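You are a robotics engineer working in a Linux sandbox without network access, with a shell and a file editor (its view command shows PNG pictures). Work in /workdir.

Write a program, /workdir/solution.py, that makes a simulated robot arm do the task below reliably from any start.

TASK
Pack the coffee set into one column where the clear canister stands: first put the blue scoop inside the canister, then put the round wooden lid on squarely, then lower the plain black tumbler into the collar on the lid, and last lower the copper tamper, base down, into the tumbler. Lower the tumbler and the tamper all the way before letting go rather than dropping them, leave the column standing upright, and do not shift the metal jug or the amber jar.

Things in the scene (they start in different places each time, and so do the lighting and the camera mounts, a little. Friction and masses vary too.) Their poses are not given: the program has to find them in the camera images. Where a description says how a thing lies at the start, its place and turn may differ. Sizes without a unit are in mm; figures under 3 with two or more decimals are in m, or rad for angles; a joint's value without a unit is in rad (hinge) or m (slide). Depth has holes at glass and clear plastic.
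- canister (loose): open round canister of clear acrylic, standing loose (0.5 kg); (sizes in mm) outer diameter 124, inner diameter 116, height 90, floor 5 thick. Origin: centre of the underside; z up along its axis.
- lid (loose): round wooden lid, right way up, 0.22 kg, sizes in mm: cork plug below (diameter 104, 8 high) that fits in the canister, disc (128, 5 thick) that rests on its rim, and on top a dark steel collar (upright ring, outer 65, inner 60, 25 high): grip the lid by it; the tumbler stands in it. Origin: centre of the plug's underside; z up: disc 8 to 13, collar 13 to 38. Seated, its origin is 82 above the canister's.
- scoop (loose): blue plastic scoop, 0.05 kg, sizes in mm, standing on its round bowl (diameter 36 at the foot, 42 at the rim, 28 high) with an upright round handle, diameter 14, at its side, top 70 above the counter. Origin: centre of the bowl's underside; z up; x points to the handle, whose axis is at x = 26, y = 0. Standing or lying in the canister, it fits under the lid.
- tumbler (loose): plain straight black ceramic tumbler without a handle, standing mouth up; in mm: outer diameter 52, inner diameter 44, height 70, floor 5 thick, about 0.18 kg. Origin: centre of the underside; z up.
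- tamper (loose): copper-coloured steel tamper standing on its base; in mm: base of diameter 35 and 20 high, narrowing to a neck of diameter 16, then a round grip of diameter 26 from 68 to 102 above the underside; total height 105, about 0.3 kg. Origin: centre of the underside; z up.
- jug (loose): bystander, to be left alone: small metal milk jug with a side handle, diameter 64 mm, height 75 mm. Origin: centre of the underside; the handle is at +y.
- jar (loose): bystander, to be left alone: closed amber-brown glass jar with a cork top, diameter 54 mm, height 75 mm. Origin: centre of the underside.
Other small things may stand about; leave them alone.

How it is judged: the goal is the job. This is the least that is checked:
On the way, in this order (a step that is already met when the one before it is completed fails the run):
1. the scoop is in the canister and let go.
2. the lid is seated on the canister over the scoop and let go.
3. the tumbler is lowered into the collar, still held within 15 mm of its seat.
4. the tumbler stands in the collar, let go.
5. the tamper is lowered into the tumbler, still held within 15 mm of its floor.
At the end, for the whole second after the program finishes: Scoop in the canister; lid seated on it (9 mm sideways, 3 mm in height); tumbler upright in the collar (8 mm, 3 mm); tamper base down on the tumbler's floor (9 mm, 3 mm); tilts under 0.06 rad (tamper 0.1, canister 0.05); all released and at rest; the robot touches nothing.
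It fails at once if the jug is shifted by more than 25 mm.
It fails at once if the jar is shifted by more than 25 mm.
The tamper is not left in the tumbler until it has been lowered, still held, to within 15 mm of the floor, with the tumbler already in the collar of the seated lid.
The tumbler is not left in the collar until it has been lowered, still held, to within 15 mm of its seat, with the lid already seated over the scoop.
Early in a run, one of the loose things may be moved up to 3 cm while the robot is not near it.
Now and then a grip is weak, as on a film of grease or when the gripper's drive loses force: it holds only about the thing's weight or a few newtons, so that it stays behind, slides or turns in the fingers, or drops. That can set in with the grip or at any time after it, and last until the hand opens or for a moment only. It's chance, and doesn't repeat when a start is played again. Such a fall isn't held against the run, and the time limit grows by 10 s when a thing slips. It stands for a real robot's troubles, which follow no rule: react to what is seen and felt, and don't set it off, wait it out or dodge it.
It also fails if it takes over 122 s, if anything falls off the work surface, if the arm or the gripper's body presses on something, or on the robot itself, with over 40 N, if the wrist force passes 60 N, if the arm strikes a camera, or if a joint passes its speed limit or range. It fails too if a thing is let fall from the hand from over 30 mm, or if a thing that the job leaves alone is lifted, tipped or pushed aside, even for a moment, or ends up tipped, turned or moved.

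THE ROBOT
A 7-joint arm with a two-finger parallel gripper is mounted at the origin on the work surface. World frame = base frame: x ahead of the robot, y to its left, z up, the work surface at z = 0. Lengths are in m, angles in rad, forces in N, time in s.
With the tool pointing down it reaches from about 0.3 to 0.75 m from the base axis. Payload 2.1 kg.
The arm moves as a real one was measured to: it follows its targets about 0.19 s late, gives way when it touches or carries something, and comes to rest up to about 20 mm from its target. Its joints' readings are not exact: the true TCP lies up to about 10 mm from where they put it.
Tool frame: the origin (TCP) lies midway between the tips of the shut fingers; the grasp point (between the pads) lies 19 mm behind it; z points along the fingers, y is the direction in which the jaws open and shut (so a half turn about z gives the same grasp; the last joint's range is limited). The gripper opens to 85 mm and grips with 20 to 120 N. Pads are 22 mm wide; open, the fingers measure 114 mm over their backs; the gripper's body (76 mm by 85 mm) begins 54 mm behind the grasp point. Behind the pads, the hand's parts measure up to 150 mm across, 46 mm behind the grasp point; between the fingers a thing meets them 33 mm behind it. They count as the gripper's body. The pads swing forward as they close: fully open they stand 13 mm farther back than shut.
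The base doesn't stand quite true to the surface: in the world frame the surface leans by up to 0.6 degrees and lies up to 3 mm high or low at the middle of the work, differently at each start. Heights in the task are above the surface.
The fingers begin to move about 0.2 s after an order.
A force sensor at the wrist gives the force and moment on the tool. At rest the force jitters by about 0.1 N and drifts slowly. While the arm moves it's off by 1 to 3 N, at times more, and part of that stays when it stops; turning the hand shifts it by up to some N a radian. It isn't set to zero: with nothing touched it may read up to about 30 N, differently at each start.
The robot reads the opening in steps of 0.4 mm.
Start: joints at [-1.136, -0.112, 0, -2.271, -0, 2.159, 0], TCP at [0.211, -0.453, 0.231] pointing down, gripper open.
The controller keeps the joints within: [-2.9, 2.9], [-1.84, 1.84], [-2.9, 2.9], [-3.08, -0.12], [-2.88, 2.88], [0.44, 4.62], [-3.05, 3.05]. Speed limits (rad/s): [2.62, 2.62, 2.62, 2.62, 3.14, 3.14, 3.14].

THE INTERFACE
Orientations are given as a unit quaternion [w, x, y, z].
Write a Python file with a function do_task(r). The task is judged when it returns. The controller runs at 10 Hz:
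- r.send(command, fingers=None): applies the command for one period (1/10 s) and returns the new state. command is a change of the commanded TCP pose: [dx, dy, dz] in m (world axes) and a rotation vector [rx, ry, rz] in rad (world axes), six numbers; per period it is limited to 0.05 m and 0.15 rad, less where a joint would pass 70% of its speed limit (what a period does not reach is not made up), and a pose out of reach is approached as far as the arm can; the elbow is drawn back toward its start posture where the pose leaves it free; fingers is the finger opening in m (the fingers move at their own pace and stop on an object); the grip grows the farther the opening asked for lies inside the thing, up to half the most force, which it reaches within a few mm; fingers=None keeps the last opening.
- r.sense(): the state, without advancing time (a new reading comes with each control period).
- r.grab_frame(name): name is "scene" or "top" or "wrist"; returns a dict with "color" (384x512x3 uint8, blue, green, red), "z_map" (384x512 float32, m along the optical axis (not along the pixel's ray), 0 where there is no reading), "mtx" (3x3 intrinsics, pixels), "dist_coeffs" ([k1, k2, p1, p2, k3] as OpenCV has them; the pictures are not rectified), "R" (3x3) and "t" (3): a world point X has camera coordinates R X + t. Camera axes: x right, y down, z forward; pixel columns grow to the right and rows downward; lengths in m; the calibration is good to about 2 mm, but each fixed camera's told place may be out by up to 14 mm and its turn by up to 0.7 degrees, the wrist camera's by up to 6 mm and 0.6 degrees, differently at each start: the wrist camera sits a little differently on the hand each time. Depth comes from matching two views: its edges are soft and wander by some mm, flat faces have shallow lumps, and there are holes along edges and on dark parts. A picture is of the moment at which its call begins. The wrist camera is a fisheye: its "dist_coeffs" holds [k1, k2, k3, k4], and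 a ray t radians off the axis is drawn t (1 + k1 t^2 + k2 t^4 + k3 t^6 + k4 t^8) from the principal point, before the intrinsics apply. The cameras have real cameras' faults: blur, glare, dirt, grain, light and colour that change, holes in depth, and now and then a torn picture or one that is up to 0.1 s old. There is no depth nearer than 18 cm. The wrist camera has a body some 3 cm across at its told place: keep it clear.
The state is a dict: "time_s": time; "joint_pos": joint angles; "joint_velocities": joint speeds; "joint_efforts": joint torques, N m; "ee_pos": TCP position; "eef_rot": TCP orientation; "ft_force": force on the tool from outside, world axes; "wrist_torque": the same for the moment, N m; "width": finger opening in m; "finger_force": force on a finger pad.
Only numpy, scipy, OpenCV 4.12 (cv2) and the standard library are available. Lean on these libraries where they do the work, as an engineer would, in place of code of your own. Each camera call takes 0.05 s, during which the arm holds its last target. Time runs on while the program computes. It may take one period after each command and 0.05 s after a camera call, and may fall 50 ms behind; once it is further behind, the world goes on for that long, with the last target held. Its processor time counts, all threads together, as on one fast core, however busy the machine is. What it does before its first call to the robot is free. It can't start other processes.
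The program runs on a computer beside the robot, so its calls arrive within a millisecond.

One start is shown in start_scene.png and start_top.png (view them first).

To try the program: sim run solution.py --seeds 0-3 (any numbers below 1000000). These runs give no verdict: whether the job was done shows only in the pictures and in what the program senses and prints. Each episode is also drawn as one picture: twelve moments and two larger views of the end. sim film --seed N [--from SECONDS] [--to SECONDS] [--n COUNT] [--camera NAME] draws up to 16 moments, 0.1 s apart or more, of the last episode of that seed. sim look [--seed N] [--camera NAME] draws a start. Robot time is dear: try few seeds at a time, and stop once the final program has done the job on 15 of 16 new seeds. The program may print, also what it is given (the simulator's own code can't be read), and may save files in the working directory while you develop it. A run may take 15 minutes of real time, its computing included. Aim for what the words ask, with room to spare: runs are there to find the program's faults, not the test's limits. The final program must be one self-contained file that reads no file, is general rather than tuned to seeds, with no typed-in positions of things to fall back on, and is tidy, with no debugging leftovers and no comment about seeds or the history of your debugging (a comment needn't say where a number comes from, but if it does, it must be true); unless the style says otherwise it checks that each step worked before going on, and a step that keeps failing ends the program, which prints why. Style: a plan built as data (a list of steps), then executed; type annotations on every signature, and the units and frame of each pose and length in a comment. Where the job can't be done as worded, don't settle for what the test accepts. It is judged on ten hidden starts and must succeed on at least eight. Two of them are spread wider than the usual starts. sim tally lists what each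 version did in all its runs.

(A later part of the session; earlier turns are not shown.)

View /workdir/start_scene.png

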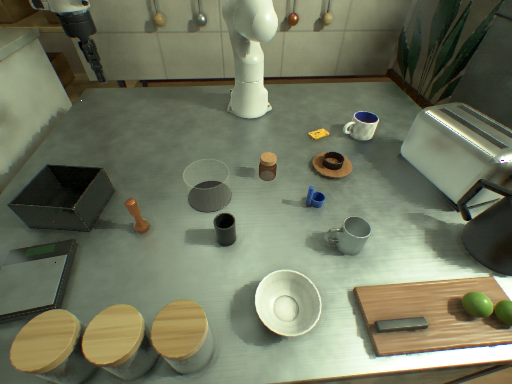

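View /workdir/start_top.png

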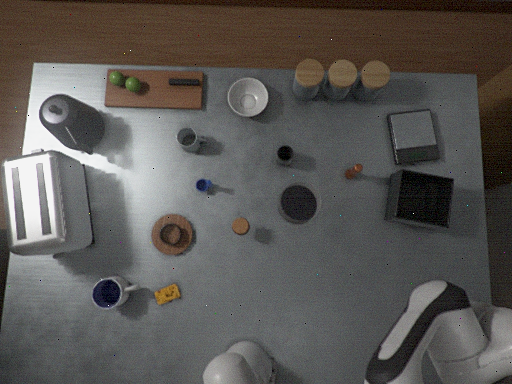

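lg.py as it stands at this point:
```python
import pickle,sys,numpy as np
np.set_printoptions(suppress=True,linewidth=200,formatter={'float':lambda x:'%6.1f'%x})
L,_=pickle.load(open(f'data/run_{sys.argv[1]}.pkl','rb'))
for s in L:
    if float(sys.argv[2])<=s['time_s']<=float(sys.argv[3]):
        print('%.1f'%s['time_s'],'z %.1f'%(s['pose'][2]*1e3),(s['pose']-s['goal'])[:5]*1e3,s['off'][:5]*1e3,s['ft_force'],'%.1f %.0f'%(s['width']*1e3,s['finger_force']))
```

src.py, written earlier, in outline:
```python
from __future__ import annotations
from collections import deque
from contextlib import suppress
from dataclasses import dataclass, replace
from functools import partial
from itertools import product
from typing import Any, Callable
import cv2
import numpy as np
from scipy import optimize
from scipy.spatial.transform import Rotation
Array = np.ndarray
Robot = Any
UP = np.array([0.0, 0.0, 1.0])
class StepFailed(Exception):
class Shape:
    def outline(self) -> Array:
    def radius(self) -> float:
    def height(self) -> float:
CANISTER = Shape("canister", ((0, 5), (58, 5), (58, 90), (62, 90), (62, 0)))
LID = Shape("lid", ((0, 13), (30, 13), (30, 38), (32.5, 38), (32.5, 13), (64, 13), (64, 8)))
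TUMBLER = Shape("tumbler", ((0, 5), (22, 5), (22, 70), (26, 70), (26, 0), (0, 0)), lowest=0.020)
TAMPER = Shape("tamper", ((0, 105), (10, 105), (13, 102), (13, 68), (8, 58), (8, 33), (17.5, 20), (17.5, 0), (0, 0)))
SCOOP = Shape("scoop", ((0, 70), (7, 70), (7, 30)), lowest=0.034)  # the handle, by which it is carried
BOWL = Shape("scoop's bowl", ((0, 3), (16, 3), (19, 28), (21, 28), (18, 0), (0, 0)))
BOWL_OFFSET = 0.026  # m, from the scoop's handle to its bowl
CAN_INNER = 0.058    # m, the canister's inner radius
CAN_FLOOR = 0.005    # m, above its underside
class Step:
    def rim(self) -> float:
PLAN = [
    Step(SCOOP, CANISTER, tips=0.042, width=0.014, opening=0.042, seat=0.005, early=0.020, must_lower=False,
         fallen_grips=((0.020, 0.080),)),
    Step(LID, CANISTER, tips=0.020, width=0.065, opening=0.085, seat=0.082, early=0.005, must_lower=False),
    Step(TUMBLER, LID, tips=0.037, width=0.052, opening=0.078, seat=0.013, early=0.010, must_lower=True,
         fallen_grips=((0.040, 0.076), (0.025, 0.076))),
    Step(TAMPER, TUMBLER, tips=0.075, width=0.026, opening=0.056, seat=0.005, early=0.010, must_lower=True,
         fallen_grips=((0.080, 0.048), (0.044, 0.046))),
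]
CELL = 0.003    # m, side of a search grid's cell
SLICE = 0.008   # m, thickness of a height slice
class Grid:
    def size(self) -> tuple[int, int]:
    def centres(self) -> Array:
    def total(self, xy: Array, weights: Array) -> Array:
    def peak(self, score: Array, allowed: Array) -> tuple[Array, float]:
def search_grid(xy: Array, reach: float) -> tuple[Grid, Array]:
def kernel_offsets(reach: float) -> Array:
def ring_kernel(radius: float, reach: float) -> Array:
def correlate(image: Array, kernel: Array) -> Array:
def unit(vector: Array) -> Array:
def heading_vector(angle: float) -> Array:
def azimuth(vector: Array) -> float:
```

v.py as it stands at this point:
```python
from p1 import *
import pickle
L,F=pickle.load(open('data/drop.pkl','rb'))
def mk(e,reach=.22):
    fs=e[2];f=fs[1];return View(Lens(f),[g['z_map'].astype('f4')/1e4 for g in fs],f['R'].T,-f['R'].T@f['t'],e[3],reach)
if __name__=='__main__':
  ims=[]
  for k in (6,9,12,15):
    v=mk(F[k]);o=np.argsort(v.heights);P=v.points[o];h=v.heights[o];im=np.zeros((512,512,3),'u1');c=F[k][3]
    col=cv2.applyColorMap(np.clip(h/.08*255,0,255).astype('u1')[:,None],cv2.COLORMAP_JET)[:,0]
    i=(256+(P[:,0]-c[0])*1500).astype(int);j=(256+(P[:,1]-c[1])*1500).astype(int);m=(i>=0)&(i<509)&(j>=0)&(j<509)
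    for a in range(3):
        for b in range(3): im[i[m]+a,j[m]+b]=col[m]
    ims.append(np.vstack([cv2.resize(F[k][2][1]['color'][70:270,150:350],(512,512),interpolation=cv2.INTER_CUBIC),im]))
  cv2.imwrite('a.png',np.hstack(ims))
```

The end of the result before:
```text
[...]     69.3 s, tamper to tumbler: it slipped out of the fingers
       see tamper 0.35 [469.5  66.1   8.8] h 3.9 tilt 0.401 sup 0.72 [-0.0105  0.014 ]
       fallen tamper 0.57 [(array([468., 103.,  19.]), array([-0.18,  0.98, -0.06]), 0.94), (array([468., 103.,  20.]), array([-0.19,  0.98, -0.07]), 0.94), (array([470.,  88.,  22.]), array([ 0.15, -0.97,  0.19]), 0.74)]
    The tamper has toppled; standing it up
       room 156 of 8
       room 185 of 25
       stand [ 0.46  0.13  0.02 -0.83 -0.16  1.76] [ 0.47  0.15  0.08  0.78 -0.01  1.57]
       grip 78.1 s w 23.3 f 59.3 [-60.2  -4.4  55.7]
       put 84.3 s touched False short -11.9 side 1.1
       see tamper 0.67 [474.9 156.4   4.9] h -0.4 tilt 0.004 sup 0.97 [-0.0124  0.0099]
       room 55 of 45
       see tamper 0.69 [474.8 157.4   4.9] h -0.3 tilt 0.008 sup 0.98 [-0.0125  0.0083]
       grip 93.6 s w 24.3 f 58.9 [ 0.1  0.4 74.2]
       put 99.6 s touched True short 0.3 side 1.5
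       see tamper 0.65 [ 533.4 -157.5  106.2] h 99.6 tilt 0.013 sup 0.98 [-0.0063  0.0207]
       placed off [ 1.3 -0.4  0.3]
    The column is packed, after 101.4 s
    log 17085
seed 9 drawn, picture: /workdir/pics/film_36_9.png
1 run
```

```bash
cd /workdir; python3 lg.py 160100 18.8 20;echo; python3 lg.py 160100 24.3 25.8;echo; python3 lg.py 160100 64.5 65.8; echo; python3 lg.py 160100 75 78.2;echo;python3 lg.py 63450 18 19;echo; python3 lg.py 63450 63.8 67.7; echo; python3 lg.py 17085 57.3 61; ls -la data | grep run
```

```text
18.8 z 45.6 [   1.6   -0.3   -0.3    0.4   -0.5] [   9.0    9.4    0.3    5.1  -12.0] [   3.6   -0.1    0.1] 14.0 3
18.9 z 45.6 [   1.6   -0.3   -0.3    0.5   -0.5] [   9.0    9.4    0.3    5.1  -12.0] [   3.7   -0.1    0.2] 14.0 3
19.0 z 45.6 [   1.6   -0.3   -0.3    0.6   -0.4] [   9.0    9.4    0.3    5.1  -12.0] [   3.6   -0.1    0.0] 14.0 2
19.1 z 45.6 [   1.6   -0.3   -0.3    0.7   -0.5] [   9.0    9.4    0.3    5.1  -12.0] [   3.5   -0.1   -0.0] 14.0 2
19.2 z 45.6 [   1.6   -0.3   -0.3    0.7   -0.5] [   9.0    9.4    0.3    5.1  -12.0] [   3.7   -0.0   -0.0] 14.0 2
19.3 z 45.6 [   1.6   -0.2   -0.3    0.8   -0.4] [   9.0    9.4    0.3    5.1  -12.0] [   3.6   -0.1    0.1] 27.2 0
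19.4 z 45.6 [   1.6   -0.2   -0.3    0.9   -0.5] [   9.0    9.4    0.3    5.1  -12.0] [   3.4   -0.1    0.4] 41.2 0
19.5 z 45.5 [   1.6   -0.1   -0.3    1.0   -0.4] [   9.0    9.4    0.3    5.1  -12.0] [   3.6   -0.4    0.3] 41.9 0
19.6 z 45.6 [   1.6   -0.1   -3.7    1.0   -0.5] [   9.0    9.4    0.3    5.1  -12.0] [   3.3   -0.1    0.3] 41.9 0
19.7 z 45.6 [   1.6   -0.2  -12.5    1.0   -0.5] [   9.0    9.4    0.3    5.1  -12.0] [   3.5   -0.2    0.2] 41.9 0
19.8 z 46.1 [   1.3   -0.1  -24.6    1.2    0.5] [   9.0    9.4    0.3    5.1  -12.0] [   4.3   -0.8    0.2] 41.9 0
19.9 z 50.0 [   0.5    0.0  -35.0    1.6    3.7] [   9.0    9.4    0.3    5.1  -12.0] [   2.5   -0.0   -0.5] 41.9 0

24.3 z 48.0 [  -0.4    0.4    2.0    0.1   -0.3] [   8.0    8.0    0.4    2.6  -11.9] [   3.4   -0.1   -0.4] 41.9 0
24.4 z 46.2 [  -0.7    0.4    0.3    0.1    0.7] [   8.1    8.0    0.5    2.6  -12.2] [   3.2    0.3    0.1] 41.9 0
24.5 z 45.5 [  -0.8    0.3   -0.4    0.1    1.0] [   8.1    8.0    0.5    2.6  -12.2] [   3.3   -0.2    0.3] 28.6 0
24.6 z 45.5 [  -0.7    0.2   -0.5    0.1    0.6] [   8.1    8.0    0.5    2.6  -12.2] [   3.4   -0.0    0.8] 13.6 2
24.7 z 45.7 [  -0.3    0.2   -0.3    0.0   -1.0] [   8.1    8.0    0.5    2.6  -12.2] [   3.2   -0.0    1.2] 11.8 58
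24.8 z 45.7 [  -0.3    0.2   -0.3    0.1   -1.0] [   8.1    8.0    0.5    2.6  -12.2] [   3.0    0.1    0.9] 11.8 58
24.9 z 45.7 [  -0.2    0.2   -1.3    0.1   -1.1] [   8.1    8.0    0.5    2.6  -12.2] [   3.5    0.0   -0.3] 12.9 29
25.0 z 45.7 [  -0.3    0.1   -3.3    0.1   -1.0] [   8.1    8.0    0.5    2.6  -12.2] [   3.2    0.1    0.0] 12.9 23
25.1 z 45.7 [  -0.3    0.1   -6.3    0.1   -1.0] [   8.1    8.0    0.5    2.6  -12.2] [   3.4    0.2   -0.1] 12.9 23
25.2 z 45.7 [  -0.2    0.1  -10.3    0.1   -1.1] [   8.1    8.0    0.5    2.6  -12.2] [   3.2   -0.2   -0.1] 12.9 23
25.3 z 45.9 [  -0.5    0.1  -14.1    0.2   -0.3] [   8.1    8.0    0.5    2.6  -12.2] [   3.1   -0.2   -0.2] 12.9 23
25.4 z 47.2 [  -0.8    0.1  -18.7    0.3    1.2] [   8.1    8.0    0.5    2.6  -12.2] [   3.4    0.6   -0.6] 12.9 23
25.5 z 50.5 [  -1.1    0.1  -30.6    0.5    2.3] [   8.1    8.0    0.5    2.6  -12.2] [   3.0   -0.5   -0.4] 12.9 23
25.6 z 57.4 [  -1.4    0.3  -44.6    0.9    5.1] [   8.1    8.0    0.5    2.6  -12.2] [   3.1   -0.0   -0.9] 12.9 23
25.7 z 70.4 [  -0.8    0.6  -54.4    1.6    8.2] [   8.1    8.0    0.5    2.6  -12.2] [   2.5   -0.7   -1.8] 12.9 23

64.6 z 44.0 [  -0.7    0.1    2.8    0.7   -1.6] [   4.5   13.0    6.3   18.8   -9.1] [   3.7   -0.1    0.1] 50.5 15
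64.7 z 44.0 [  -0.7    0.1    2.8    0.7   -1.6] [   4.5   13.0    6.3   18.8   -9.1] [   3.3    0.4    0.2] 50.5 15
64.8 z 44.0 [  -0.7    0.1    2.8    0.6   -1.6] [   4.5   13.0    6.3   18.8   -9.1] [   3.4    0.2    0.3] 50.5 15
64.9 z 44.0 [  -0.7    0.1    2.8    0.7   -1.6] [   4.5   13.0    6.3   18.8   -9.1] [   3.1    0.0    0.4] 50.5 15
65.0 z 44.0 [  -0.7    0.0    2.8    0.4   -1.5] [   4.5   13.0    6.3   18.8   -9.1] [   3.2   -0.1    0.3] 63.4 0
65.1 z 44.0 [  -0.7   -0.1    2.8    0.2   -1.5] [   4.5   13.0    6.3   18.8   -9.1] [   3.1   -0.0    0.2] 77.0 0
65.2 z 44.0 [  -0.7   -0.1    2.8    0.1   -1.5] [   4.5   13.0    6.3   18.8   -9.1] [   3.2   -0.2    0.4] 78.0 0
65.3 z 44.0 [  -0.7   -0.1   -0.2    0.1   -1.5] [   4.5   13.0    6.3   18.8   -9.1] [   2.9    0.2    0.3] 78.0 0
65.4 z 44.0 [  -0.7   -0.0   -8.2    0.3   -1.5] [   4.5   13.0    6.3   18.8   -9.1] [   2.9    0.1    0.3] 78.0 0
65.5 z 44.8 [  -0.4    0.1  -19.0    0.9   -2.6] [   4.5   13.0    6.3   18.8   -9.1] [   3.1    0.3   -0.3] 78.0 0
65.6 z 49.1 [  -0.1    0.3  -28.4    1.9   -3.3] [   4.5   13.0    6.3   18.8   -9.1] [   3.6   -0.3   -1.3] 78.0 0
65.7 z 58.7 [  -0.1    0.5  -33.4    2.8   -3.3] [   4.5   13.0    6.3   18.8   -9.1] [   4.3    0.1   -0.2] 78.0 0
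65.8 z 72.6 [  -0.2    0.6  -33.2    3.7   -3.5] [   4.5   13.0    6.3   18.8   -9.1] [   3.9   -0.2   -0.0] 78.0 0

75.1 z 191.9 [  28.2   16.2    1.7   -2.0   14.6] [   2.8   10.0    8.8   -6.4  -10.4] [   2.6   -1.4   -2.5] 50.8 63
75.2 z 192.0 [  12.5    6.8    1.7    0.7   12.1] [   2.8   10.0    8.8   -6.4  -10.4] [   1.4   -2.1   -1.8] 50.8 63
75.3 z 192.1 [   0.5   -0.5    1.9    2.6    9.6] [   2.8   10.0    8.8   -6.4  -10.4] [   2.0   -0.4   -3.3] 50.8 63
75.4 z 192.1 [  -4.1   -2.4    1.9    3.8    7.6] [   2.8   10.0    8.8   -6.4  -10.4] [   2.9    0.2   -1.8] 50.8 63
75.5 z 191.8 [  -4.3   -1.4    1.6    3.6    7.4] [   4.5   10.5    8.1   -7.8  -13.3] [   3.3   -0.1   -1.5] 50.8 63
75.6 z 191.6 [  -3.1    0.5    1.3    2.6    8.1] [   5.0   10.1    7.9   -8.3  -15.4] [   3.8   -0.5   -2.0] 50.8 63
75.7 z 191.4 [  -0.4    0.8    7.2    0.4    7.3] [   4.9    9.0    7.6   -7.6  -17.2] [   3.8   -0.2   -1.6] 50.8 63
75.8 z 189.8 [   1.2    0.8   11.6   -2.2    5.6] [   4.9    8.2    7.4   -6.2  -17.8] [   3.2    0.0   -1.4] 50.8 63
75.9 z 185.6 [   1.0    1.0   13.4   -3.7    4.4] [   5.8    7.3    7.4   -5.0  -18.8] [   3.7    0.6   -2.0] 50.8 63
76.0 z 180.0 [  -0.9    1.4   10.2   -4.7    4.4] [   7.0    6.7    7.0   -3.7  -20.1] [   3.3   -0.8   -1.9] 50.8 63
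76.1 z 174.7 [  -2.5    1.3    7.5   -5.3    5.9] [   8.2    6.2    6.9   -2.2  -22.3] [   4.0    1.0   -1.3] 50.8 63
76.2 z 170.9 [  -2.5    0.9    6.1   -4.7    5.7] [   8.9    5.9    6.7   -1.1  -23.6] [   4.0    0.1   -1.8] 50.8 63
76.3 z 168.2 [  -1.3    0.5    6.0   -3.0    3.2] [   9.1    5.6    6.6   -1.0  -23.4] [   4.5   -0.4   -1.7] 50.8 63
76.4 z 165.8 [  -0.1    0.3    6.1   -1.0    0.5] [   9.0    5.3    6.4   -1.3  -22.7] [   3.6   -0.2   -2.0] 50.8 63
76.5 z 163.4 [   0.5    0.6    6.2    0.8   -1.3] [   8.8    5.1    6.1   -1.9  -22.1] [   3.2    0.3   -3.0] 50.8 63
76.6 z 160.8 [   0.7    0.9    6.1    2.4   -2.4] [   8.6    4.8    6.0   -2.9  -21.4] [   3.4    0.5   -1.6] 50.8 63
76.7 z 158.2 [   0.8    1.0    6.0    2.9   -2.7] [   8.3    4.5    5.9   -3.7  -20.7] [   3.4    0.3   -2.0] 50.8 63
76.8 z 155.5 [   0.8    1.0    5.8    2.5   -2.2] [   8.1    4.3    5.8   -4.1  -20.2] [   3.8    0.0   -1.4] 50.8 63
76.9 z 152.9 [   0.8    1.0    5.7    1.7   -1.6] [   7.9    4.0    5.7   -4.3  -20.1] [   2.9   -0.2   -1.8] 50.8 63
77.0 z 150.3 [   0.7    1.0    5.5    1.1   -0.9] [   7.8    3.8    5.7   -4.5  -20.0] [   4.0   -0.1   -2.0] 50.8 63
77.1 z 147.7 [   0.5    0.8    5.5    0.8   -0.6] [   7.7    3.6    5.7   -4.7  -19.9] [   3.7    0.8   -1.7] 50.8 63
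77.2 z 145.3 [   0.4    0.5    5.5    0.5   -0.4] [   7.6    3.5    5.6   -4.7  -19.8] [   3.1    0.2   -2.7] 50.8 63
77.3 z 142.8 [   0.2    0.3    5.6    0.3   -0.3] [   7.7    3.5    5.6   -4.7  -19.7] [   4.1   -0.4   -2.1] 50.8 63
77.4 z 140.3 [   0.0    0.1    5.6    0.2   -0.2] [   7.7    3.5    5.5   -4.7  -19.7] [   3.3    0.1   -2.1] 50.8 63
77.5 z 137.8 [  -0.0    0.1    5.6    0.1   -0.2] [   7.7    3.5    5.5   -4.8  -19.6] [   3.5   -0.8   -1.9] 50.8 63
77.6 z 135.3 [  -0.0    0.1    5.6    0.1   -0.1] [   7.7    3.5    5.4   -4.8  -19.6] [   3.2   -0.0   -2.0] 50.8 63
77.7 z 133.6 [   0.4   -0.1    6.4   -0.7   -1.3] [   7.5    3.6    4.9   -4.3  -18.8] [   3.5    0.1   -1.0] 50.8 63
77.8 z 133.6 [   0.7   -0.4    8.8   -1.7   -2.8] [   7.2    3.8    3.2   -3.6  -17.6] [   2.8    0.8    2.7] 50.8 63
77.9 z 133.5 [   0.9   -0.6   -0.0   -2.4   -4.1] [   7.2    3.8    3.2   -3.6  -17.6] [   2.6    0.8    3.6] 50.8 63
78.0 z 133.6 [   0.9   -0.6    0.0   -2.5   -4.1] [   7.2    3.8    3.2   -3.6  -17.6] [   2.8    0.6    2.5] 50.8 63
78.1 z 133.4 [   0.8   -0.6   -0.1   -2.5   -3.7] [   7.2    3.8    3.2   -3.6  -17.6] [   3.5    0.2    0.2] 63.7 0
78.2 z 133.4 [   0.7   -0.7   -0.1   -2.7   -3.6] [   7.2    3.8    3.2   -3.6  -17.6] [   3.2    0.1    0.3] 77.3 0

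18.1 z 44.4 [  -0.5    0.2    0.3   -0.0   -1.5] [   4.9    7.1    2.1   15.1   -9.9] [  -7.8   -0.6   -2.2] 13.6 12
18.2 z 44.4 [  -0.5    0.2    0.3   -0.1   -1.5] [   4.9    7.1    2.1   15.1   -9.9] [  -7.9   -0.5   -2.7] 13.6 12
18.3 z 44.4 [  -0.5    0.2    0.3   -0.2   -1.5] [   4.9    7.1    2.1   15.1   -9.9] [  -7.7   -0.7   -2.3] 13.6 12
18.4 z 44.4 [  -0.5    0.2    0.3   -0.2   -1.5] [   4.9    7.1    2.1   15.1   -9.9] [  -7.9   -0.8   -2.6] 26.8 0
18.5 z 44.4 [  -0.5    0.1    0.3   -0.2   -1.4] [   4.9    7.1    2.1   15.1   -9.9] [  -8.1   -0.8   -2.2] 41.2 0
18.6 z 44.4 [  -0.5    0.2    0.3   -0.2   -1.4] [   4.9    7.1    2.1   15.1   -9.9] [  -8.0   -0.9   -2.4] 41.9 0
18.7 z 44.4 [  -0.5    0.2   -3.0   -0.2   -1.4] [   4.9    7.1    2.1   15.1   -9.9] [  -8.0   -0.7   -2.7] 41.9 0
18.8 z 44.4 [  -0.5    0.3  -11.9    0.2   -1.4] [   4.9    7.1    2.1   15.1   -9.9] [  -8.0   -0.6   -2.3] 41.9 0
18.9 z 45.0 [  -0.5    0.5  -23.9    1.5   -1.5] [   4.9    7.1    2.1   15.1   -9.9] [  -8.4   -1.1   -3.0] 41.9 0
19.0 z 49.1 [  -0.8    0.7  -34.1    3.2    0.1] [   4.9    7.1    2.1   15.1   -9.9] [  -8.1   -1.4   -3.3] 41.9 0

63.9 z 187.4 [   8.3  -17.6   -2.9  -19.6   10.3] [   3.2   -1.5    4.0  -13.9   -7.0] [  -9.6    1.5   -3.4] 51.2 63
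64.0 z 187.4 [   2.4   -5.4   -2.9  -20.1    9.3] [   3.2   -1.5    4.0  -13.9   -7.0] [  -8.2   -0.8   -3.4] 51.2 63
64.1 z 187.2 [   0.2   -1.3   -3.1  -20.3    9.2] [   3.2   -1.5    4.0  -13.9   -7.0] [  -8.5    0.2   -4.7] 51.2 63
64.2 z 187.0 [   0.1   -1.6   -3.3  -20.2    9.6] [   3.1   -0.8    5.4   -5.8  -10.9] [  -7.9   -0.8   -4.8] 51.2 63
64.3 z 187.0 [   0.8   -3.4   -3.3  -19.6    9.9] [   2.8    0.3    6.1   -1.2  -13.3] [  -8.3   -0.6   -4.5] 51.2 63
64.4 z 187.1 [   3.2   -3.7    2.8  -17.9    8.2] [   2.0    2.0    7.0    3.1  -15.0] [  -7.2   -0.7   -4.3] 51.2 63
64.5 z 185.6 [   4.8   -3.4    7.3  -15.7    5.3] [   1.3    3.0    7.7    5.9  -15.1] [  -7.0   -1.2   -4.2] 51.2 63
64.6 z 181.6 [   4.4   -2.9    9.3  -14.1    3.2] [   1.4    3.9    8.9    9.7  -15.6] [  -8.6   -0.4   -3.6] 51.2 63
64.7 z 176.4 [   2.1   -2.6    6.6  -13.0    1.9] [   2.0    4.6    9.3   12.9  -16.0] [  -8.1   -0.3   -4.1] 51.2 63
64.8 z 172.1 [   0.0   -2.3    4.8  -12.1    1.5] [   2.7    5.4    9.6   15.8  -16.4] [  -7.5   -0.1   -4.3] 51.2 63
64.9 z 169.6 [  -0.6   -2.0    4.8  -10.8    0.1] [   3.2    5.9    9.3   18.2  -15.9] [  -7.9   -0.8   -4.5] 51.2 63
65.0 z 168.1 [  -0.3   -1.8    5.8   -9.0   -2.2] [   3.4    6.5    9.0   20.1  -14.6] [  -8.1   -1.0   -4.3] 51.2 63
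65.1 z 166.9 [  -0.5   -2.0    4.6   -7.4   -4.5] [   3.6    7.1    8.2   21.6  -12.8] [  -8.4   -1.0   -4.3] 51.2 63
65.2 z 165.9 [  -0.9   -2.3    3.6   -6.4   -5.0] [   4.0    7.8    7.3   23.1  -11.6] [  -7.5   -0.9   -4.2] 51.2 63
65.3 z 165.4 [  -1.1   -2.2    3.1   -5.7   -4.9] [   4.3    8.3    6.4   24.5  -10.5] [  -7.9   -1.0   -4.3] 51.2 63
65.4 z 165.0 [  -1.1   -1.8    2.7   -4.9   -4.8] [   4.5    8.7    5.9   25.5   -9.2] [  -8.3   -0.1   -4.2] 51.2 63
65.5 z 164.3 [  -1.0   -1.4    2.0   -4.0   -4.5] [   4.8    8.9    5.7   26.3   -8.1] [  -7.6   -0.7   -4.5] 51.2 63
65.6 z 163.3 [  -1.1   -1.1    1.0   -3.4   -3.6] [   5.1    9.1    5.6   27.1   -7.5] [  -7.7   -1.0   -4.7] 51.2 63
65.7 z 162.5 [  -1.1   -1.0    0.2   -2.9   -2.5] [   5.4    9.4    5.8   27.8   -7.1] [  -8.1   -0.6   -4.1] 51.2 63
65.8 z 161.9 [  -1.2   -0.9   -0.4   -2.5   -1.7] [   5.7    9.6    6.0   28.3   -6.9] [  -7.8   -0.8   -4.3] 51.2 63
65.9 z 161.6 [  -1.2   -0.9   -0.7   -2.1   -1.3] [   6.0    9.9    6.2   28.8   -6.6] [  -8.0   -0.8   -4.5] 51.2 63
66.0 z 161.6 [  -0.7   -0.6    1.8   -1.6   -1.2] [   6.3   10.0    6.4   29.1   -6.2] [  -8.4   -0.8   -4.2] 51.2 63
66.1 z 161.4 [  -0.5   -0.4    4.1   -0.9   -1.6] [   6.4   10.1    6.3   29.1   -5.7] [  -7.7   -0.9   -4.6] 51.2 63
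66.2 z 160.3 [  -0.1   -0.1    5.5   -0.0   -1.7] [   6.4   10.1    6.2   28.9   -5.2] [  -8.0   -0.6   -4.5] 51.2 63
66.3 z 158.4 [   0.3    0.1    6.1    0.9   -1.1] [   6.1   10.0    5.8   28.4   -5.1] [  -7.9   -0.3   -4.5] 51.2 63
66.4 z 155.9 [   0.7    0.3    6.1    1.6    0.0] [   5.9    9.8    5.7   27.8   -5.5] [  -8.3   -0.3   -4.1] 51.2 63
66.5 z 153.1 [   1.0    0.5    5.8    2.4    1.3] [   5.6    9.7    5.7   27.0   -6.3] [  -7.8   -0.3   -4.0] 51.2 63
66.6 z 150.3 [   1.2    0.8    5.5    3.1    2.2] [   5.2    9.4    5.8   26.0   -7.0] [  -8.0   -0.5   -4.5] 51.2 63
66.7 z 147.5 [   1.0    1.0    5.2    3.8    2.8] [   5.0    9.1    5.9   24.8   -7.8] [  -7.9   -0.3   -4.3] 51.2 63
66.8 z 144.9 [   0.7    1.2    5.1    4.4    3.1] [   5.0    8.7    5.9   23.5   -8.6] [  -7.9   -0.3   -5.0] 51.2 63
66.9 z 142.5 [   0.2    1.3    5.2    5.0    3.1] [   5.0    8.4    6.0   22.1   -9.5] [  -7.9   -1.0   -4.8] 51.2 63
67.0 z 140.2 [  -0.2    1.3    5.4    5.6    3.0] [   5.2    8.0    5.9   20.5  -10.2] [  -8.0   -1.0   -4.3] 51.2 63
67.1 z 137.9 [  -0.4    1.3    5.6    6.2    2.8] [   5.3    7.7    5.8   18.7  -10.9] [  -7.3   -1.4   -4.0] 51.2 63
67.2 z 135.6 [  -0.6    1.3    5.8    6.8    2.6] [   5.5    7.4    5.6   16.8  -11.5] [  -8.0   -1.3   -4.3] 51.2 63
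67.3 z 134.2 [  -0.2    1.5    6.9    7.9    1.0] [   5.4    6.9    4.9   14.3  -11.2] [  -7.6   -0.2   -2.7] 51.2 63
67.4 z 134.2 [   0.2    1.7    9.4    8.8   -0.8] [   5.2    6.3    3.0   11.8  -10.5] [  -8.6   -1.0    0.0] 51.2 63
67.5 z 134.1 [   0.6    1.8   -0.0    9.2   -2.3] [   5.2    6.3    3.0   11.8  -10.5] [  -8.9   -0.8    1.0] 51.2 63
67.6 z 134.2 [   0.6    1.8   -0.0    8.7   -2.6] [   5.2    6.3    3.0   11.8  -10.5] [  -8.9   -1.1    0.5] 51.2 63
67.7 z 134.0 [   0.5    1.7   -0.2    8.4   -2.3] [   5.2    6.3    3.0   11.8  -10.5] [  -8.0   -0.6   -2.2] 64.1 0

57.4 z 193.4 [  -4.8    3.8   -0.5   12.9   -1.7] [   4.4   16.0    2.2   23.4   -2.2] [  -4.0   -3.1   -6.7] 51.2 63
57.5 z 192.8 [  -4.1    4.0   -1.0   13.1   -1.1] [   6.0   14.4    2.6   18.1   -1.7] [  -4.2   -2.8   -6.6] 51.2 63
57.6 z 192.3 [  -3.3    6.0   -1.6   13.7   -0.5] [   6.7   12.6    3.0   14.8   -1.7] [  -3.9   -1.9   -7.7] 51.2 63
57.7 z 192.1 [  -0.9    6.8    4.2   14.1   -0.6] [   7.0   10.1    3.6   10.7   -1.6] [  -4.2   -2.5   -6.5] 51.2 63
57.8 z 190.4 [   0.3    6.4    8.5   14.8    2.3] [   7.6    8.5    4.1    7.0   -3.1] [  -4.1   -2.0   -6.4] 51.2 63
57.9 z 186.3 [   1.0    4.9   10.4   15.3    7.9] [   8.3    7.5    4.9    2.7   -7.0] [  -3.5   -1.4   -5.8] 51.2 63
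58.0 z 180.8 [   1.6    3.1    7.5   14.2    9.8] [   8.0    7.2    5.2   -0.6   -9.9] [  -4.3   -1.5   -6.1] 51.2 63
58.1 z 175.4 [   2.4    1.8    4.5   12.9    9.5] [   7.3    6.8    5.9   -3.5  -11.7] [  -4.4   -2.8   -7.2] 51.2 63
58.2 z 171.4 [   3.1    1.3    3.1   12.0    7.6] [   6.7    6.4    6.6   -6.4  -13.0] [  -3.6   -2.1   -7.1] 51.2 63
58.3 z 168.9 [   3.4    1.4    3.0   11.7    5.0] [   6.2    5.8    7.2   -9.6  -13.7] [  -4.5   -1.9   -7.5] 51.2 63
58.4 z 166.9 [   3.0    1.7    1.1   11.8    2.7] [   5.6    5.3    7.5  -12.7  -13.9] [  -3.5   -2.5   -6.7] 51.2 63
58.5 z 165.4 [   2.4    1.8   -0.5   11.7    1.5] [   5.1    4.8    7.8  -15.7  -14.1] [  -3.9   -2.7   -6.7] 51.2 63
58.6 z 164.7 [   2.2    1.4   -1.2    9.7    1.2] [   4.5    4.6    8.0  -17.6  -14.4] [  -3.8   -2.2   -7.1] 51.2 63
58.7 z 164.4 [   2.0    0.7   -1.5    6.9    1.3] [   4.0    4.6    8.6  -18.5  -14.8] [  -3.7   -2.6   -7.1] 51.2 63
58.8 z 164.3 [   2.0    0.2   -1.6    4.4    1.2] [   3.5    4.7    9.0  -19.1  -15.1] [  -3.8   -2.4   -6.7] 51.2 63
58.9 z 164.1 [   1.9   -0.1   -1.8    2.9    1.4] [   3.0    4.8    9.5  -19.6  -15.5] [  -3.7   -2.3   -7.0] 51.2 63
59.0 z 164.0 [   1.9   -0.2   -1.9    1.9    1.7] [   2.5    4.8   10.0  -20.0  -16.1] [  -4.1   -2.5   -7.2] 51.2 63
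59.1 z 163.9 [   1.8   -0.2   -2.0    1.3    1.9] [   2.1    4.9   10.6  -20.2  -16.6] [  -3.8   -2.4   -7.0] 51.2 63
59.2 z 164.0 [   1.6   -0.3   -1.9    0.9    1.8] [   1.7    5.0   11.0  -20.3  -17.0] [  -3.9   -2.4   -7.3] 51.2 63
59.3 z 164.3 [   1.3   -0.2   -1.5    0.8    1.4] [   1.4    5.0   11.3  -20.5  -17.3] [  -4.1   -2.4   -7.3] 51.2 63
59.4 z 164.9 [   1.5   -0.3    1.5    0.7    0.8] [   1.3    5.0   11.4  -20.7  -17.3] [  -4.0   -2.1   -6.7] 51.2 63
59.5 z 164.9 [   1.1   -0.2    4.0    0.6   -0.2] [   1.2    5.0   11.3  -20.8  -16.9] [  -3.4   -2.5   -6.7] 51.2 63
59.6 z 163.7 [   0.4   -0.1    5.3    0.6   -0.9] [   1.2    5.0   11.2  -21.0  -16.5] [  -3.7   -2.2   -7.5] 51.2 63
59.7 z 161.9 [  -0.5    0.2    6.0    0.6   -1.1] [   1.6    4.9   10.9  -21.1  -16.2] [  -3.8   -2.3   -7.4] 51.2 63
59.8 z 160.0 [  -1.4    0.5    6.6    0.6   -1.4] [   2.2    4.7   10.4  -21.3  -15.8] [  -3.4   -1.8   -7.3] 51.2 63
59.9 z 158.3 [  -2.2    0.8    7.5    0.6   -2.0] [   3.0    4.4    9.6  -21.4  -15.1] [  -4.0   -2.4   -6.9] 51.2 63
60.0 z 156.8 [  -2.9    1.0    8.4    0.5   -2.9] [   3.9    4.0    8.6  -21.5  -14.0] [  -4.0   -1.9   -6.7] 51.2 63
60.1 z 155.2 [  -3.3    1.2    9.3    0.4   -3.7] [   4.8    3.7    7.3  -21.6  -12.9] [  -4.0   -1.7   -6.9] 51.2 63
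60.2 z 153.1 [  -3.0    1.0    9.7   -0.0   -4.5] [   5.5    3.5    6.1  -21.5  -11.5] [  -4.2   -1.9   -6.4] 51.2 63
60.3 z 150.0 [  -2.6    0.9    9.1   -0.2   -4.0] [   6.0    3.3    5.4  -21.4  -10.7] [  -3.9   -2.6   -6.5] 51.2 63
60.4 z 146.1 [  -2.2    0.7    7.7   -0.3   -2.5] [   6.5    3.2    5.3  -21.3  -10.5] [  -3.8   -2.7   -6.5] 51.2 63
60.5 z 141.9 [  -1.9    0.5    6.0   -0.3   -0.9] [   6.9    3.1    5.6  -21.2  -10.8] [  -4.0   -2.6   -7.2] 51.2 63
60.6 z 138.2 [  -1.5    0.3    4.8   -0.3    0.2] [   7.2    3.1    6.0  -21.1  -11.0] [  -4.0   -2.0   -6.9] 51.2 63
60.7 z 135.2 [  -1.1    0.2    4.3   -0.4    0.6] [   7.4    3.1    6.2  -21.0  -11.2] [  -4.0   -2.3   -6.9] 51.2 63
60.8 z 134.4 [  -0.4   -0.1    6.1   -0.8   -1.3] [   7.3    3.2    5.4  -20.7  -10.1] [  -4.5   -2.5   -4.9] 51.2 63
60.9 z 134.4 [  -0.1   -0.2    8.5   -0.7   -2.5] [   7.3    3.2    5.4  -20.7  -10.1] [  -4.8   -2.4   -3.2] 51.2 63
61.0 z 134.4 [   0.2   -0.2   -0.0   -0.6   -3.7] [   7.3    3.2    5.4  -20.7  -10.1] [  -4.8   -2.3   -2.5] 51.2 63
-rw-r--r-- 1 agent agent 39642280 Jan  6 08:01 run_160100.pkl
-rw-r--r-- 1 agent agent 37917650 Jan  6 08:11 run_17085.pkl
-rw-r--r-- 1 agent agent 36013859 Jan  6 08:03 run_63450.pkl
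```

```bash
cd /workdir; cat > v.py <<'E'
from src import *
import pickle
np.set_printoptions(suppress=True,precision=1)
L,F=pickle.load(open('data/run_63450.pkl','rb'))
def mk(e,reach=.3):
    fs=[dict(g,z_map=g['z_map'].astype('f4')/1e4) for g in e[2]];f=fs[1];return View(Lens(f),fs,f['R'].T,-f['R'].T@f['t'],e[3],reach)
ims=[]
for k in (5,7):
    v=mk(F[k]);f=locate(v,SCOOP,F[k][3],.08);d=np.linalg.norm(v.points[:,:2]-f.origin[:2],axis=1);m=(d>.015)&(d<.06)&(v.heights>.031)
    print(np.c_[(v.points[m]-f.origin)*1e3,d[m]*1e3],[ (g['t']*1e3) for g in F[k][2]])
    for g in F[k][2]:
        z=g['z_map'][150:250,190:290]/1e4;h=cv2.applyColorMap(np.clip((z-.24)/.14*255,0,255).astype('u1'),cv2.COLORMAP_JET);h[z==0]=0;ims.append(cv2.resize(h,(300,300),interpolation=0))
cv2.imwrite('a.png',np.hstack(ims))
E
python3 v.py
```

View /workdir/a.png

```text
   see scoop 0.89 [566.3  56.3   2.1] h -0.4 tilt 0.013 sup 0.96 [-0.  0.]
[[14.5  5.  41.7 15.3]] [array([  -3. , -558.2,  172.5]), array([  -2.9, -558.2,  172.5]), array([  -2.8, -558.2,  172.5])]
   see scoop 0.81 [566.9  54.4   2.3] h -0.3 tilt 0.017 sup 0.94 [-0.  0.]
[] [array([ -26.2, -578.3,  162.1]), array([ -26.1, -578.1,  162.7]), array([ -26. , -577.9,  163.1])]
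```

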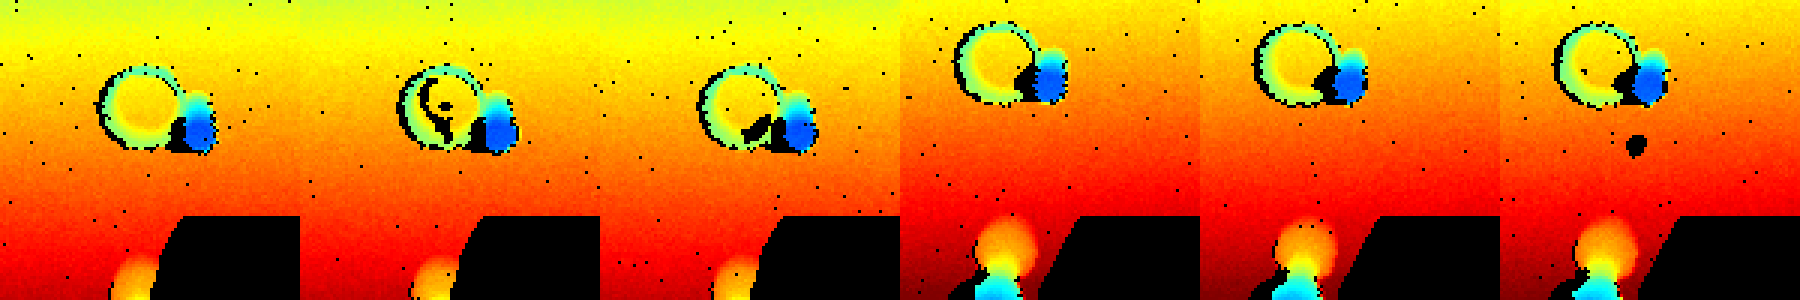

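```bash
cd /workdir; python3 lg.py 17085 75 78.6; echo; python3 lg.py 17085 82 85; sim film --seed 9 --from 76 --to 86 --n 12 --camera scene
```

```text
75.1 z 28.3 [   2.3   -0.5    4.3   -1.4   -3.6] [   8.8   12.6    1.8  -15.0  -19.1] [  -4.4   -2.7   -5.8] 48.0 0
75.2 z 26.5 [   2.5   -0.7    2.5   -2.4   -6.3] [   8.1   12.9    1.4  -13.9  -16.8] [  -4.8   -2.6   -5.7] 48.0 0
75.3 z 25.6 [   2.8   -0.6    1.6   -3.9   -9.7] [   7.2   13.0    0.9  -12.3  -13.3] [  -4.6   -2.4   -6.0] 48.0 0
75.4 z 25.3 [   3.3   -0.4    1.4   -4.9  -13.5] [   6.2   13.0    0.7  -10.8   -8.7] [  -4.3   -2.1   -5.7] 48.0 0
75.5 z 25.4 [   3.9   -0.1    1.4   -5.4  -16.9] [   5.1   13.0    0.3   -9.4   -3.5] [  -4.6   -2.2   -5.2] 48.0 0
75.6 z 25.3 [   3.8    0.0    1.4   -5.0  -16.2] [   4.1   12.9   -0.1   -8.3    0.2] [  -5.0   -2.5   -5.7] 48.0 0
75.7 z 25.1 [   3.2    0.2    1.1   -4.2  -13.0] [   3.5   12.8   -0.3   -7.4    2.3] [  -4.4   -2.3   -5.4] 48.0 0
75.8 z 24.8 [   2.6    0.4    0.9   -3.4   -9.5] [   3.0   12.7   -0.4   -6.8    3.8] [  -4.4   -1.9   -5.8] 48.0 0
75.9 z 24.5 [   2.1    0.5    0.5   -2.8   -7.1] [   2.6   12.5   -0.5   -6.1    5.4] [  -4.6   -2.8   -5.6] 48.0 0
76.0 z 24.2 [   1.8    0.7    0.3   -2.6   -5.7] [   2.1   12.3   -0.5   -5.4    6.6] [  -4.4   -2.1   -5.8] 48.0 0
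76.1 z 24.0 [   1.6    0.7    0.0   -2.6   -4.6] [   1.8   12.1   -0.5   -4.8    7.6] [  -4.9   -2.5   -5.6] 48.0 0
76.2 z 23.8 [   1.4    0.8   -0.1   -2.6   -3.8] [   1.5   11.9   -0.4   -4.1    8.3] [  -4.5   -2.7   -5.7] 48.0 0
76.3 z 23.8 [   1.3    0.8   -0.2   -2.3   -2.9] [   1.1   11.6   -0.3   -3.6    8.9] [  -4.4   -2.1   -5.8] 48.0 0
76.4 z 23.8 [   1.4    0.8   -0.1   -2.0   -2.0] [   0.7   11.5   -0.3   -3.1    9.2] [  -4.4   -2.4   -5.6] 48.0 0
76.5 z 24.0 [   1.5    0.8   -0.0   -1.7   -1.4] [   0.3   11.3   -0.4   -2.8    9.4] [  -4.5   -2.3   -5.9] 48.0 0
76.6 z 24.0 [   1.5    0.7    0.1   -1.3   -0.9] [  -0.1   11.1   -0.4   -2.5    9.6] [  -4.3   -2.3   -5.5] 48.0 0
76.7 z 23.9 [   1.3    0.5   -0.0   -1.2   -0.5] [  -0.4   11.0   -0.3   -2.2    9.6] [  -4.6   -2.2   -5.8] 48.0 0
76.8 z 23.8 [   1.1    0.4    2.3   -1.0   -0.3] [  -0.5   10.9   -0.2   -2.0    9.7] [  -4.9   -2.2   -5.8] 48.0 0
76.9 z 23.4 [   1.6    1.0    4.5    1.3   -2.5] [  -1.1   10.5   -0.4   -3.1   11.1] [  -4.5   -2.1   -6.0] 48.0 0
77.0 z 22.9 [   2.7    2.0    6.4    5.8   -6.6] [  -2.2    9.6   -1.0   -6.1   14.1] [  -4.5   -1.9   -5.6] 48.0 0
77.1 z 22.0 [   3.5    2.6    6.5    9.0   -9.2] [  -3.3    8.8   -2.2   -9.2   17.2] [  -4.4   -2.6   -5.6] 48.0 0
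77.2 z 20.7 [   3.4    2.2    5.2    9.0   -8.5] [  -3.7    8.7   -2.7  -10.2   18.0] [  -4.7   -2.7   -5.9] 48.0 0
77.3 z 19.2 [   2.6    1.3    3.7    6.8   -5.9] [  -4.0    8.6   -3.2  -10.9   18.4] [  -4.6   -1.5   -5.8] 48.0 0
77.4 z 17.7 [   1.8    0.7    2.2    4.6   -3.8] [  -4.0    8.6   -3.2  -10.9   18.4] [  -4.9   -3.0   -5.8] 34.7 0
77.5 z 17.1 [   1.4    0.6    1.6    2.9   -3.6] [  -4.0    8.6   -3.2  -10.9   18.4] [  -4.9   -2.6   -3.6] 23.3 60
77.6 z 17.3 [   1.4    0.5    1.8    2.2   -3.9] [  -4.0    8.6   -3.2  -10.9   18.4] [  -4.5   -2.3   -5.3] 23.3 59
77.7 z 17.3 [   1.4    0.6    0.8    1.9   -3.8] [  -4.0    8.6   -3.2  -10.9   18.4] [  -4.3   -2.3   -5.7] 23.3 59
77.8 z 17.4 [   1.2    0.5   -1.1    1.9   -2.4] [  -4.0    8.6   -3.2  -10.9   18.4] [  -4.5   -2.0   -7.3] 23.3 59
77.9 z 17.3 [   0.6    0.2   -4.2    2.0    2.2] [  -4.0    8.6   -3.2  -10.9   18.4] [  -4.2   -1.9   -6.7] 23.3 59
78.0 z 17.3 [  -0.5   -0.8   -8.2    1.2    9.2] [  -4.0    8.6   -3.2  -10.9   18.4] [  -4.5   -1.8   -6.3] 23.3 59
78.1 z 17.4 [  -1.8   -2.0  -12.1   -0.8   15.9] [  -4.0    8.6   -3.2  -10.9   18.4] [  -3.6   -2.3   -6.8] 23.3 59
78.2 z 17.5 [  -2.5   -2.6  -17.5   -2.0   19.9] [  -4.0    8.6   -3.2  -10.9   18.4] [  -4.2   -2.5   -7.6] 23.3 59
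78.3 z 18.3 [  -3.1   -2.7  -31.4   -3.0   22.9] [  -4.0    8.6   -3.2  -10.9   18.4] [  -4.6   -1.7   -9.3] 23.3 59
78.4 z 22.1 [  -3.9   -2.5  -49.1   -3.6   26.6] [  -4.0    8.6   -3.2  -10.9   18.4] [  -4.3   -1.4  -10.0] 23.3 59
78.5 z 33.2 [  -3.6   -2.3  -63.2   -8.3   28.6] [  -4.0    8.6   -3.2  -10.9   18.4] [  -2.8   -2.7  -11.9] 23.3 59
78.6 z 52.9 [  -1.9   -1.5  -70.2  -13.5   28.3] [  -4.0    8.6   -3.2  -10.9   18.4] [  -4.2   -4.6  -11.2] 23.3 59

82.1 z 150.9 [ -14.3   -4.8   26.8  -18.3   17.3] [  -4.0    8.6   -3.2  -10.9   18.4] [  -5.9   -3.4   -7.6] 23.3 59
82.2 z 134.2 [ -14.5   -4.0   15.4  -20.2   20.9] [  -4.0    8.6   -3.2  -10.9   18.4] [  -5.8   -2.6  -10.0] 23.3 59
82.3 z 119.0 [ -14.5   -3.6    0.2  -25.3   28.1] [  -4.0    8.6   -3.2  -10.9   18.4] [  -5.4   -1.4  -10.9] 23.3 59
82.4 z 109.3 [ -14.0   -3.7   -9.5  -30.1   35.4] [  -4.0    8.6   -3.2  -10.9   18.4] [  -4.5   -1.6   -9.6] 23.3 59
82.5 z 105.8 [ -12.7   -3.8  -13.0  -31.9   38.3] [   1.1   10.1    2.0    1.9    3.1] [  -4.9   -2.2   -9.7] 23.3 59
82.6 z 106.2 [ -10.8   -3.7  -12.6  -30.3   36.1] [   3.4   11.0    5.0    8.9   -5.2] [  -4.3   -2.2   -8.5] 23.3 59
82.7 z 108.2 [  -6.1   -2.7   -4.6  -25.3   29.3] [   4.3   11.7    7.2   14.1  -10.9] [  -5.0   -2.4   -8.3] 23.3 59
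82.8 z 109.5 [  -2.3   -1.9    2.7  -17.6   21.0] [   4.5   12.2    7.9   15.4  -12.7] [  -5.6   -2.9   -9.1] 23.3 59
82.9 z 108.6 [  -0.2   -1.7    7.8  -10.3   15.5] [   5.5   13.0    8.9   16.8  -16.3] [  -4.2   -2.4   -8.6] 23.3 59
83.0 z 105.1 [  -0.9   -1.6    6.8   -3.7   14.0] [   6.5   13.5    9.0   16.4  -20.4] [  -4.7   -2.1   -8.7] 23.3 59
83.1 z 100.6 [  -1.7   -1.4    4.8   -0.4   13.8] [   7.5   13.9    9.5   15.9  -24.2] [  -4.9   -3.0   -9.5] 23.3 59
83.2 z 96.7 [  -1.6   -0.9    3.4    0.4   12.3] [   8.0   14.0   10.1   15.8  -26.6] [  -4.1   -1.9   -9.4] 23.3 59
83.3 z 94.0 [  -0.7   -0.1    3.2    0.3    9.7] [   8.3   14.0   10.8   16.0  -28.3] [  -4.6   -1.9   -9.1] 23.3 59
83.4 z 92.1 [   0.2    0.6    3.8    0.1    6.8] [   8.3   13.7   10.9   15.9  -29.3] [  -5.2   -2.2   -9.0] 23.3 59
83.5 z 90.6 [   0.3    0.8    4.8    0.3    4.5] [   8.2   13.5   10.8   15.7  -30.0] [  -4.9   -2.7   -9.4] 23.3 59
83.6 z 89.4 [   1.0    0.6    6.0    0.5    0.5] [   7.7   13.5   10.2   15.5  -29.0] [  -4.8   -2.2   -8.7] 23.3 59
83.7 z 88.3 [   2.0    0.2    7.5    0.5   -5.1] [   6.8   13.6    9.3   15.4  -26.0] [  -4.1   -2.3   -8.4] 23.3 59
83.8 z 87.3 [   3.1   -0.2    9.0    0.4  -10.3] [   5.8   13.7    8.0   15.4  -21.9] [  -4.8   -2.7   -9.0] 23.3 59
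83.9 z 85.8 [   3.3   -0.3   10.0    0.4  -12.3] [   5.0   13.8    6.5   15.3  -18.6] [  -4.3   -2.9   -8.4] 23.3 59
84.0 z 83.3 [   2.6   -0.2   10.0    0.4  -10.9] [   4.6   13.8    5.4   15.2  -16.6] [  -4.4   -2.3   -9.5] 23.3 59
84.1 z 79.8 [   1.4   -0.1    9.0    0.1   -7.7] [   4.6   13.8    4.9   15.2  -15.7] [  -5.2   -2.4   -8.5] 23.3 59
84.2 z 75.8 [   0.0   -0.2    7.5   -0.3   -4.6] [   4.9   13.8    4.8   15.5  -15.2] [  -4.8   -2.5   -9.2] 23.3 59
84.3 z 71.9 [  -1.2   -0.2    4.1   -0.8   -2.0] [   5.6   13.9    4.9   15.8  -15.2] [  -5.5   -5.2   -2.0] 23.3 60
84.4 z 71.9 [  -0.2    0.9    4.1    3.4   -3.8] [   5.6   13.9    4.9   15.8  -15.2] [  -4.9   -2.5   -6.9] 23.3 59
84.5 z 71.9 [   0.4    1.1    4.1    5.2   -4.6] [   5.6   13.9    4.9   15.8  -15.2] [  -5.0   -2.6   -7.1] 23.3 59
84.6 z 72.2 [   1.2    1.2    4.4    6.9   -6.1] [   5.6   13.9    4.9   15.8  -15.2] [  -5.0   -2.3   -5.8] 36.5 0
84.7 z 73.3 [   2.7    1.6    5.5    9.2   -8.4] [   5.6   13.9    4.9   15.8  -15.2] [  -4.2   -2.5   -5.5] 48.0 0
84.8 z 74.0 [   3.6    2.0    6.2   11.4   -9.8] [   5.6   13.9    4.9   15.8  -15.2] [  -4.1   -2.9   -5.2] 48.0 0
84.9 z 74.4 [   3.8    2.3    2.0   13.5  -10.3] [   5.6   13.9    4.9   15.8  -15.2] [  -4.9   -2.6   -5.5] 48.0 0
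85.0 z 74.6 [   3.6    3.0   -9.9   15.1   -9.4] [   5.6   13.9    4.9   15.8  -15.2] [  -5.1   -2.0   -5.5] 48.0 0
picture: /workdir/pics/part_0_9.png
```

View /workdir/pics/part_0_9.png

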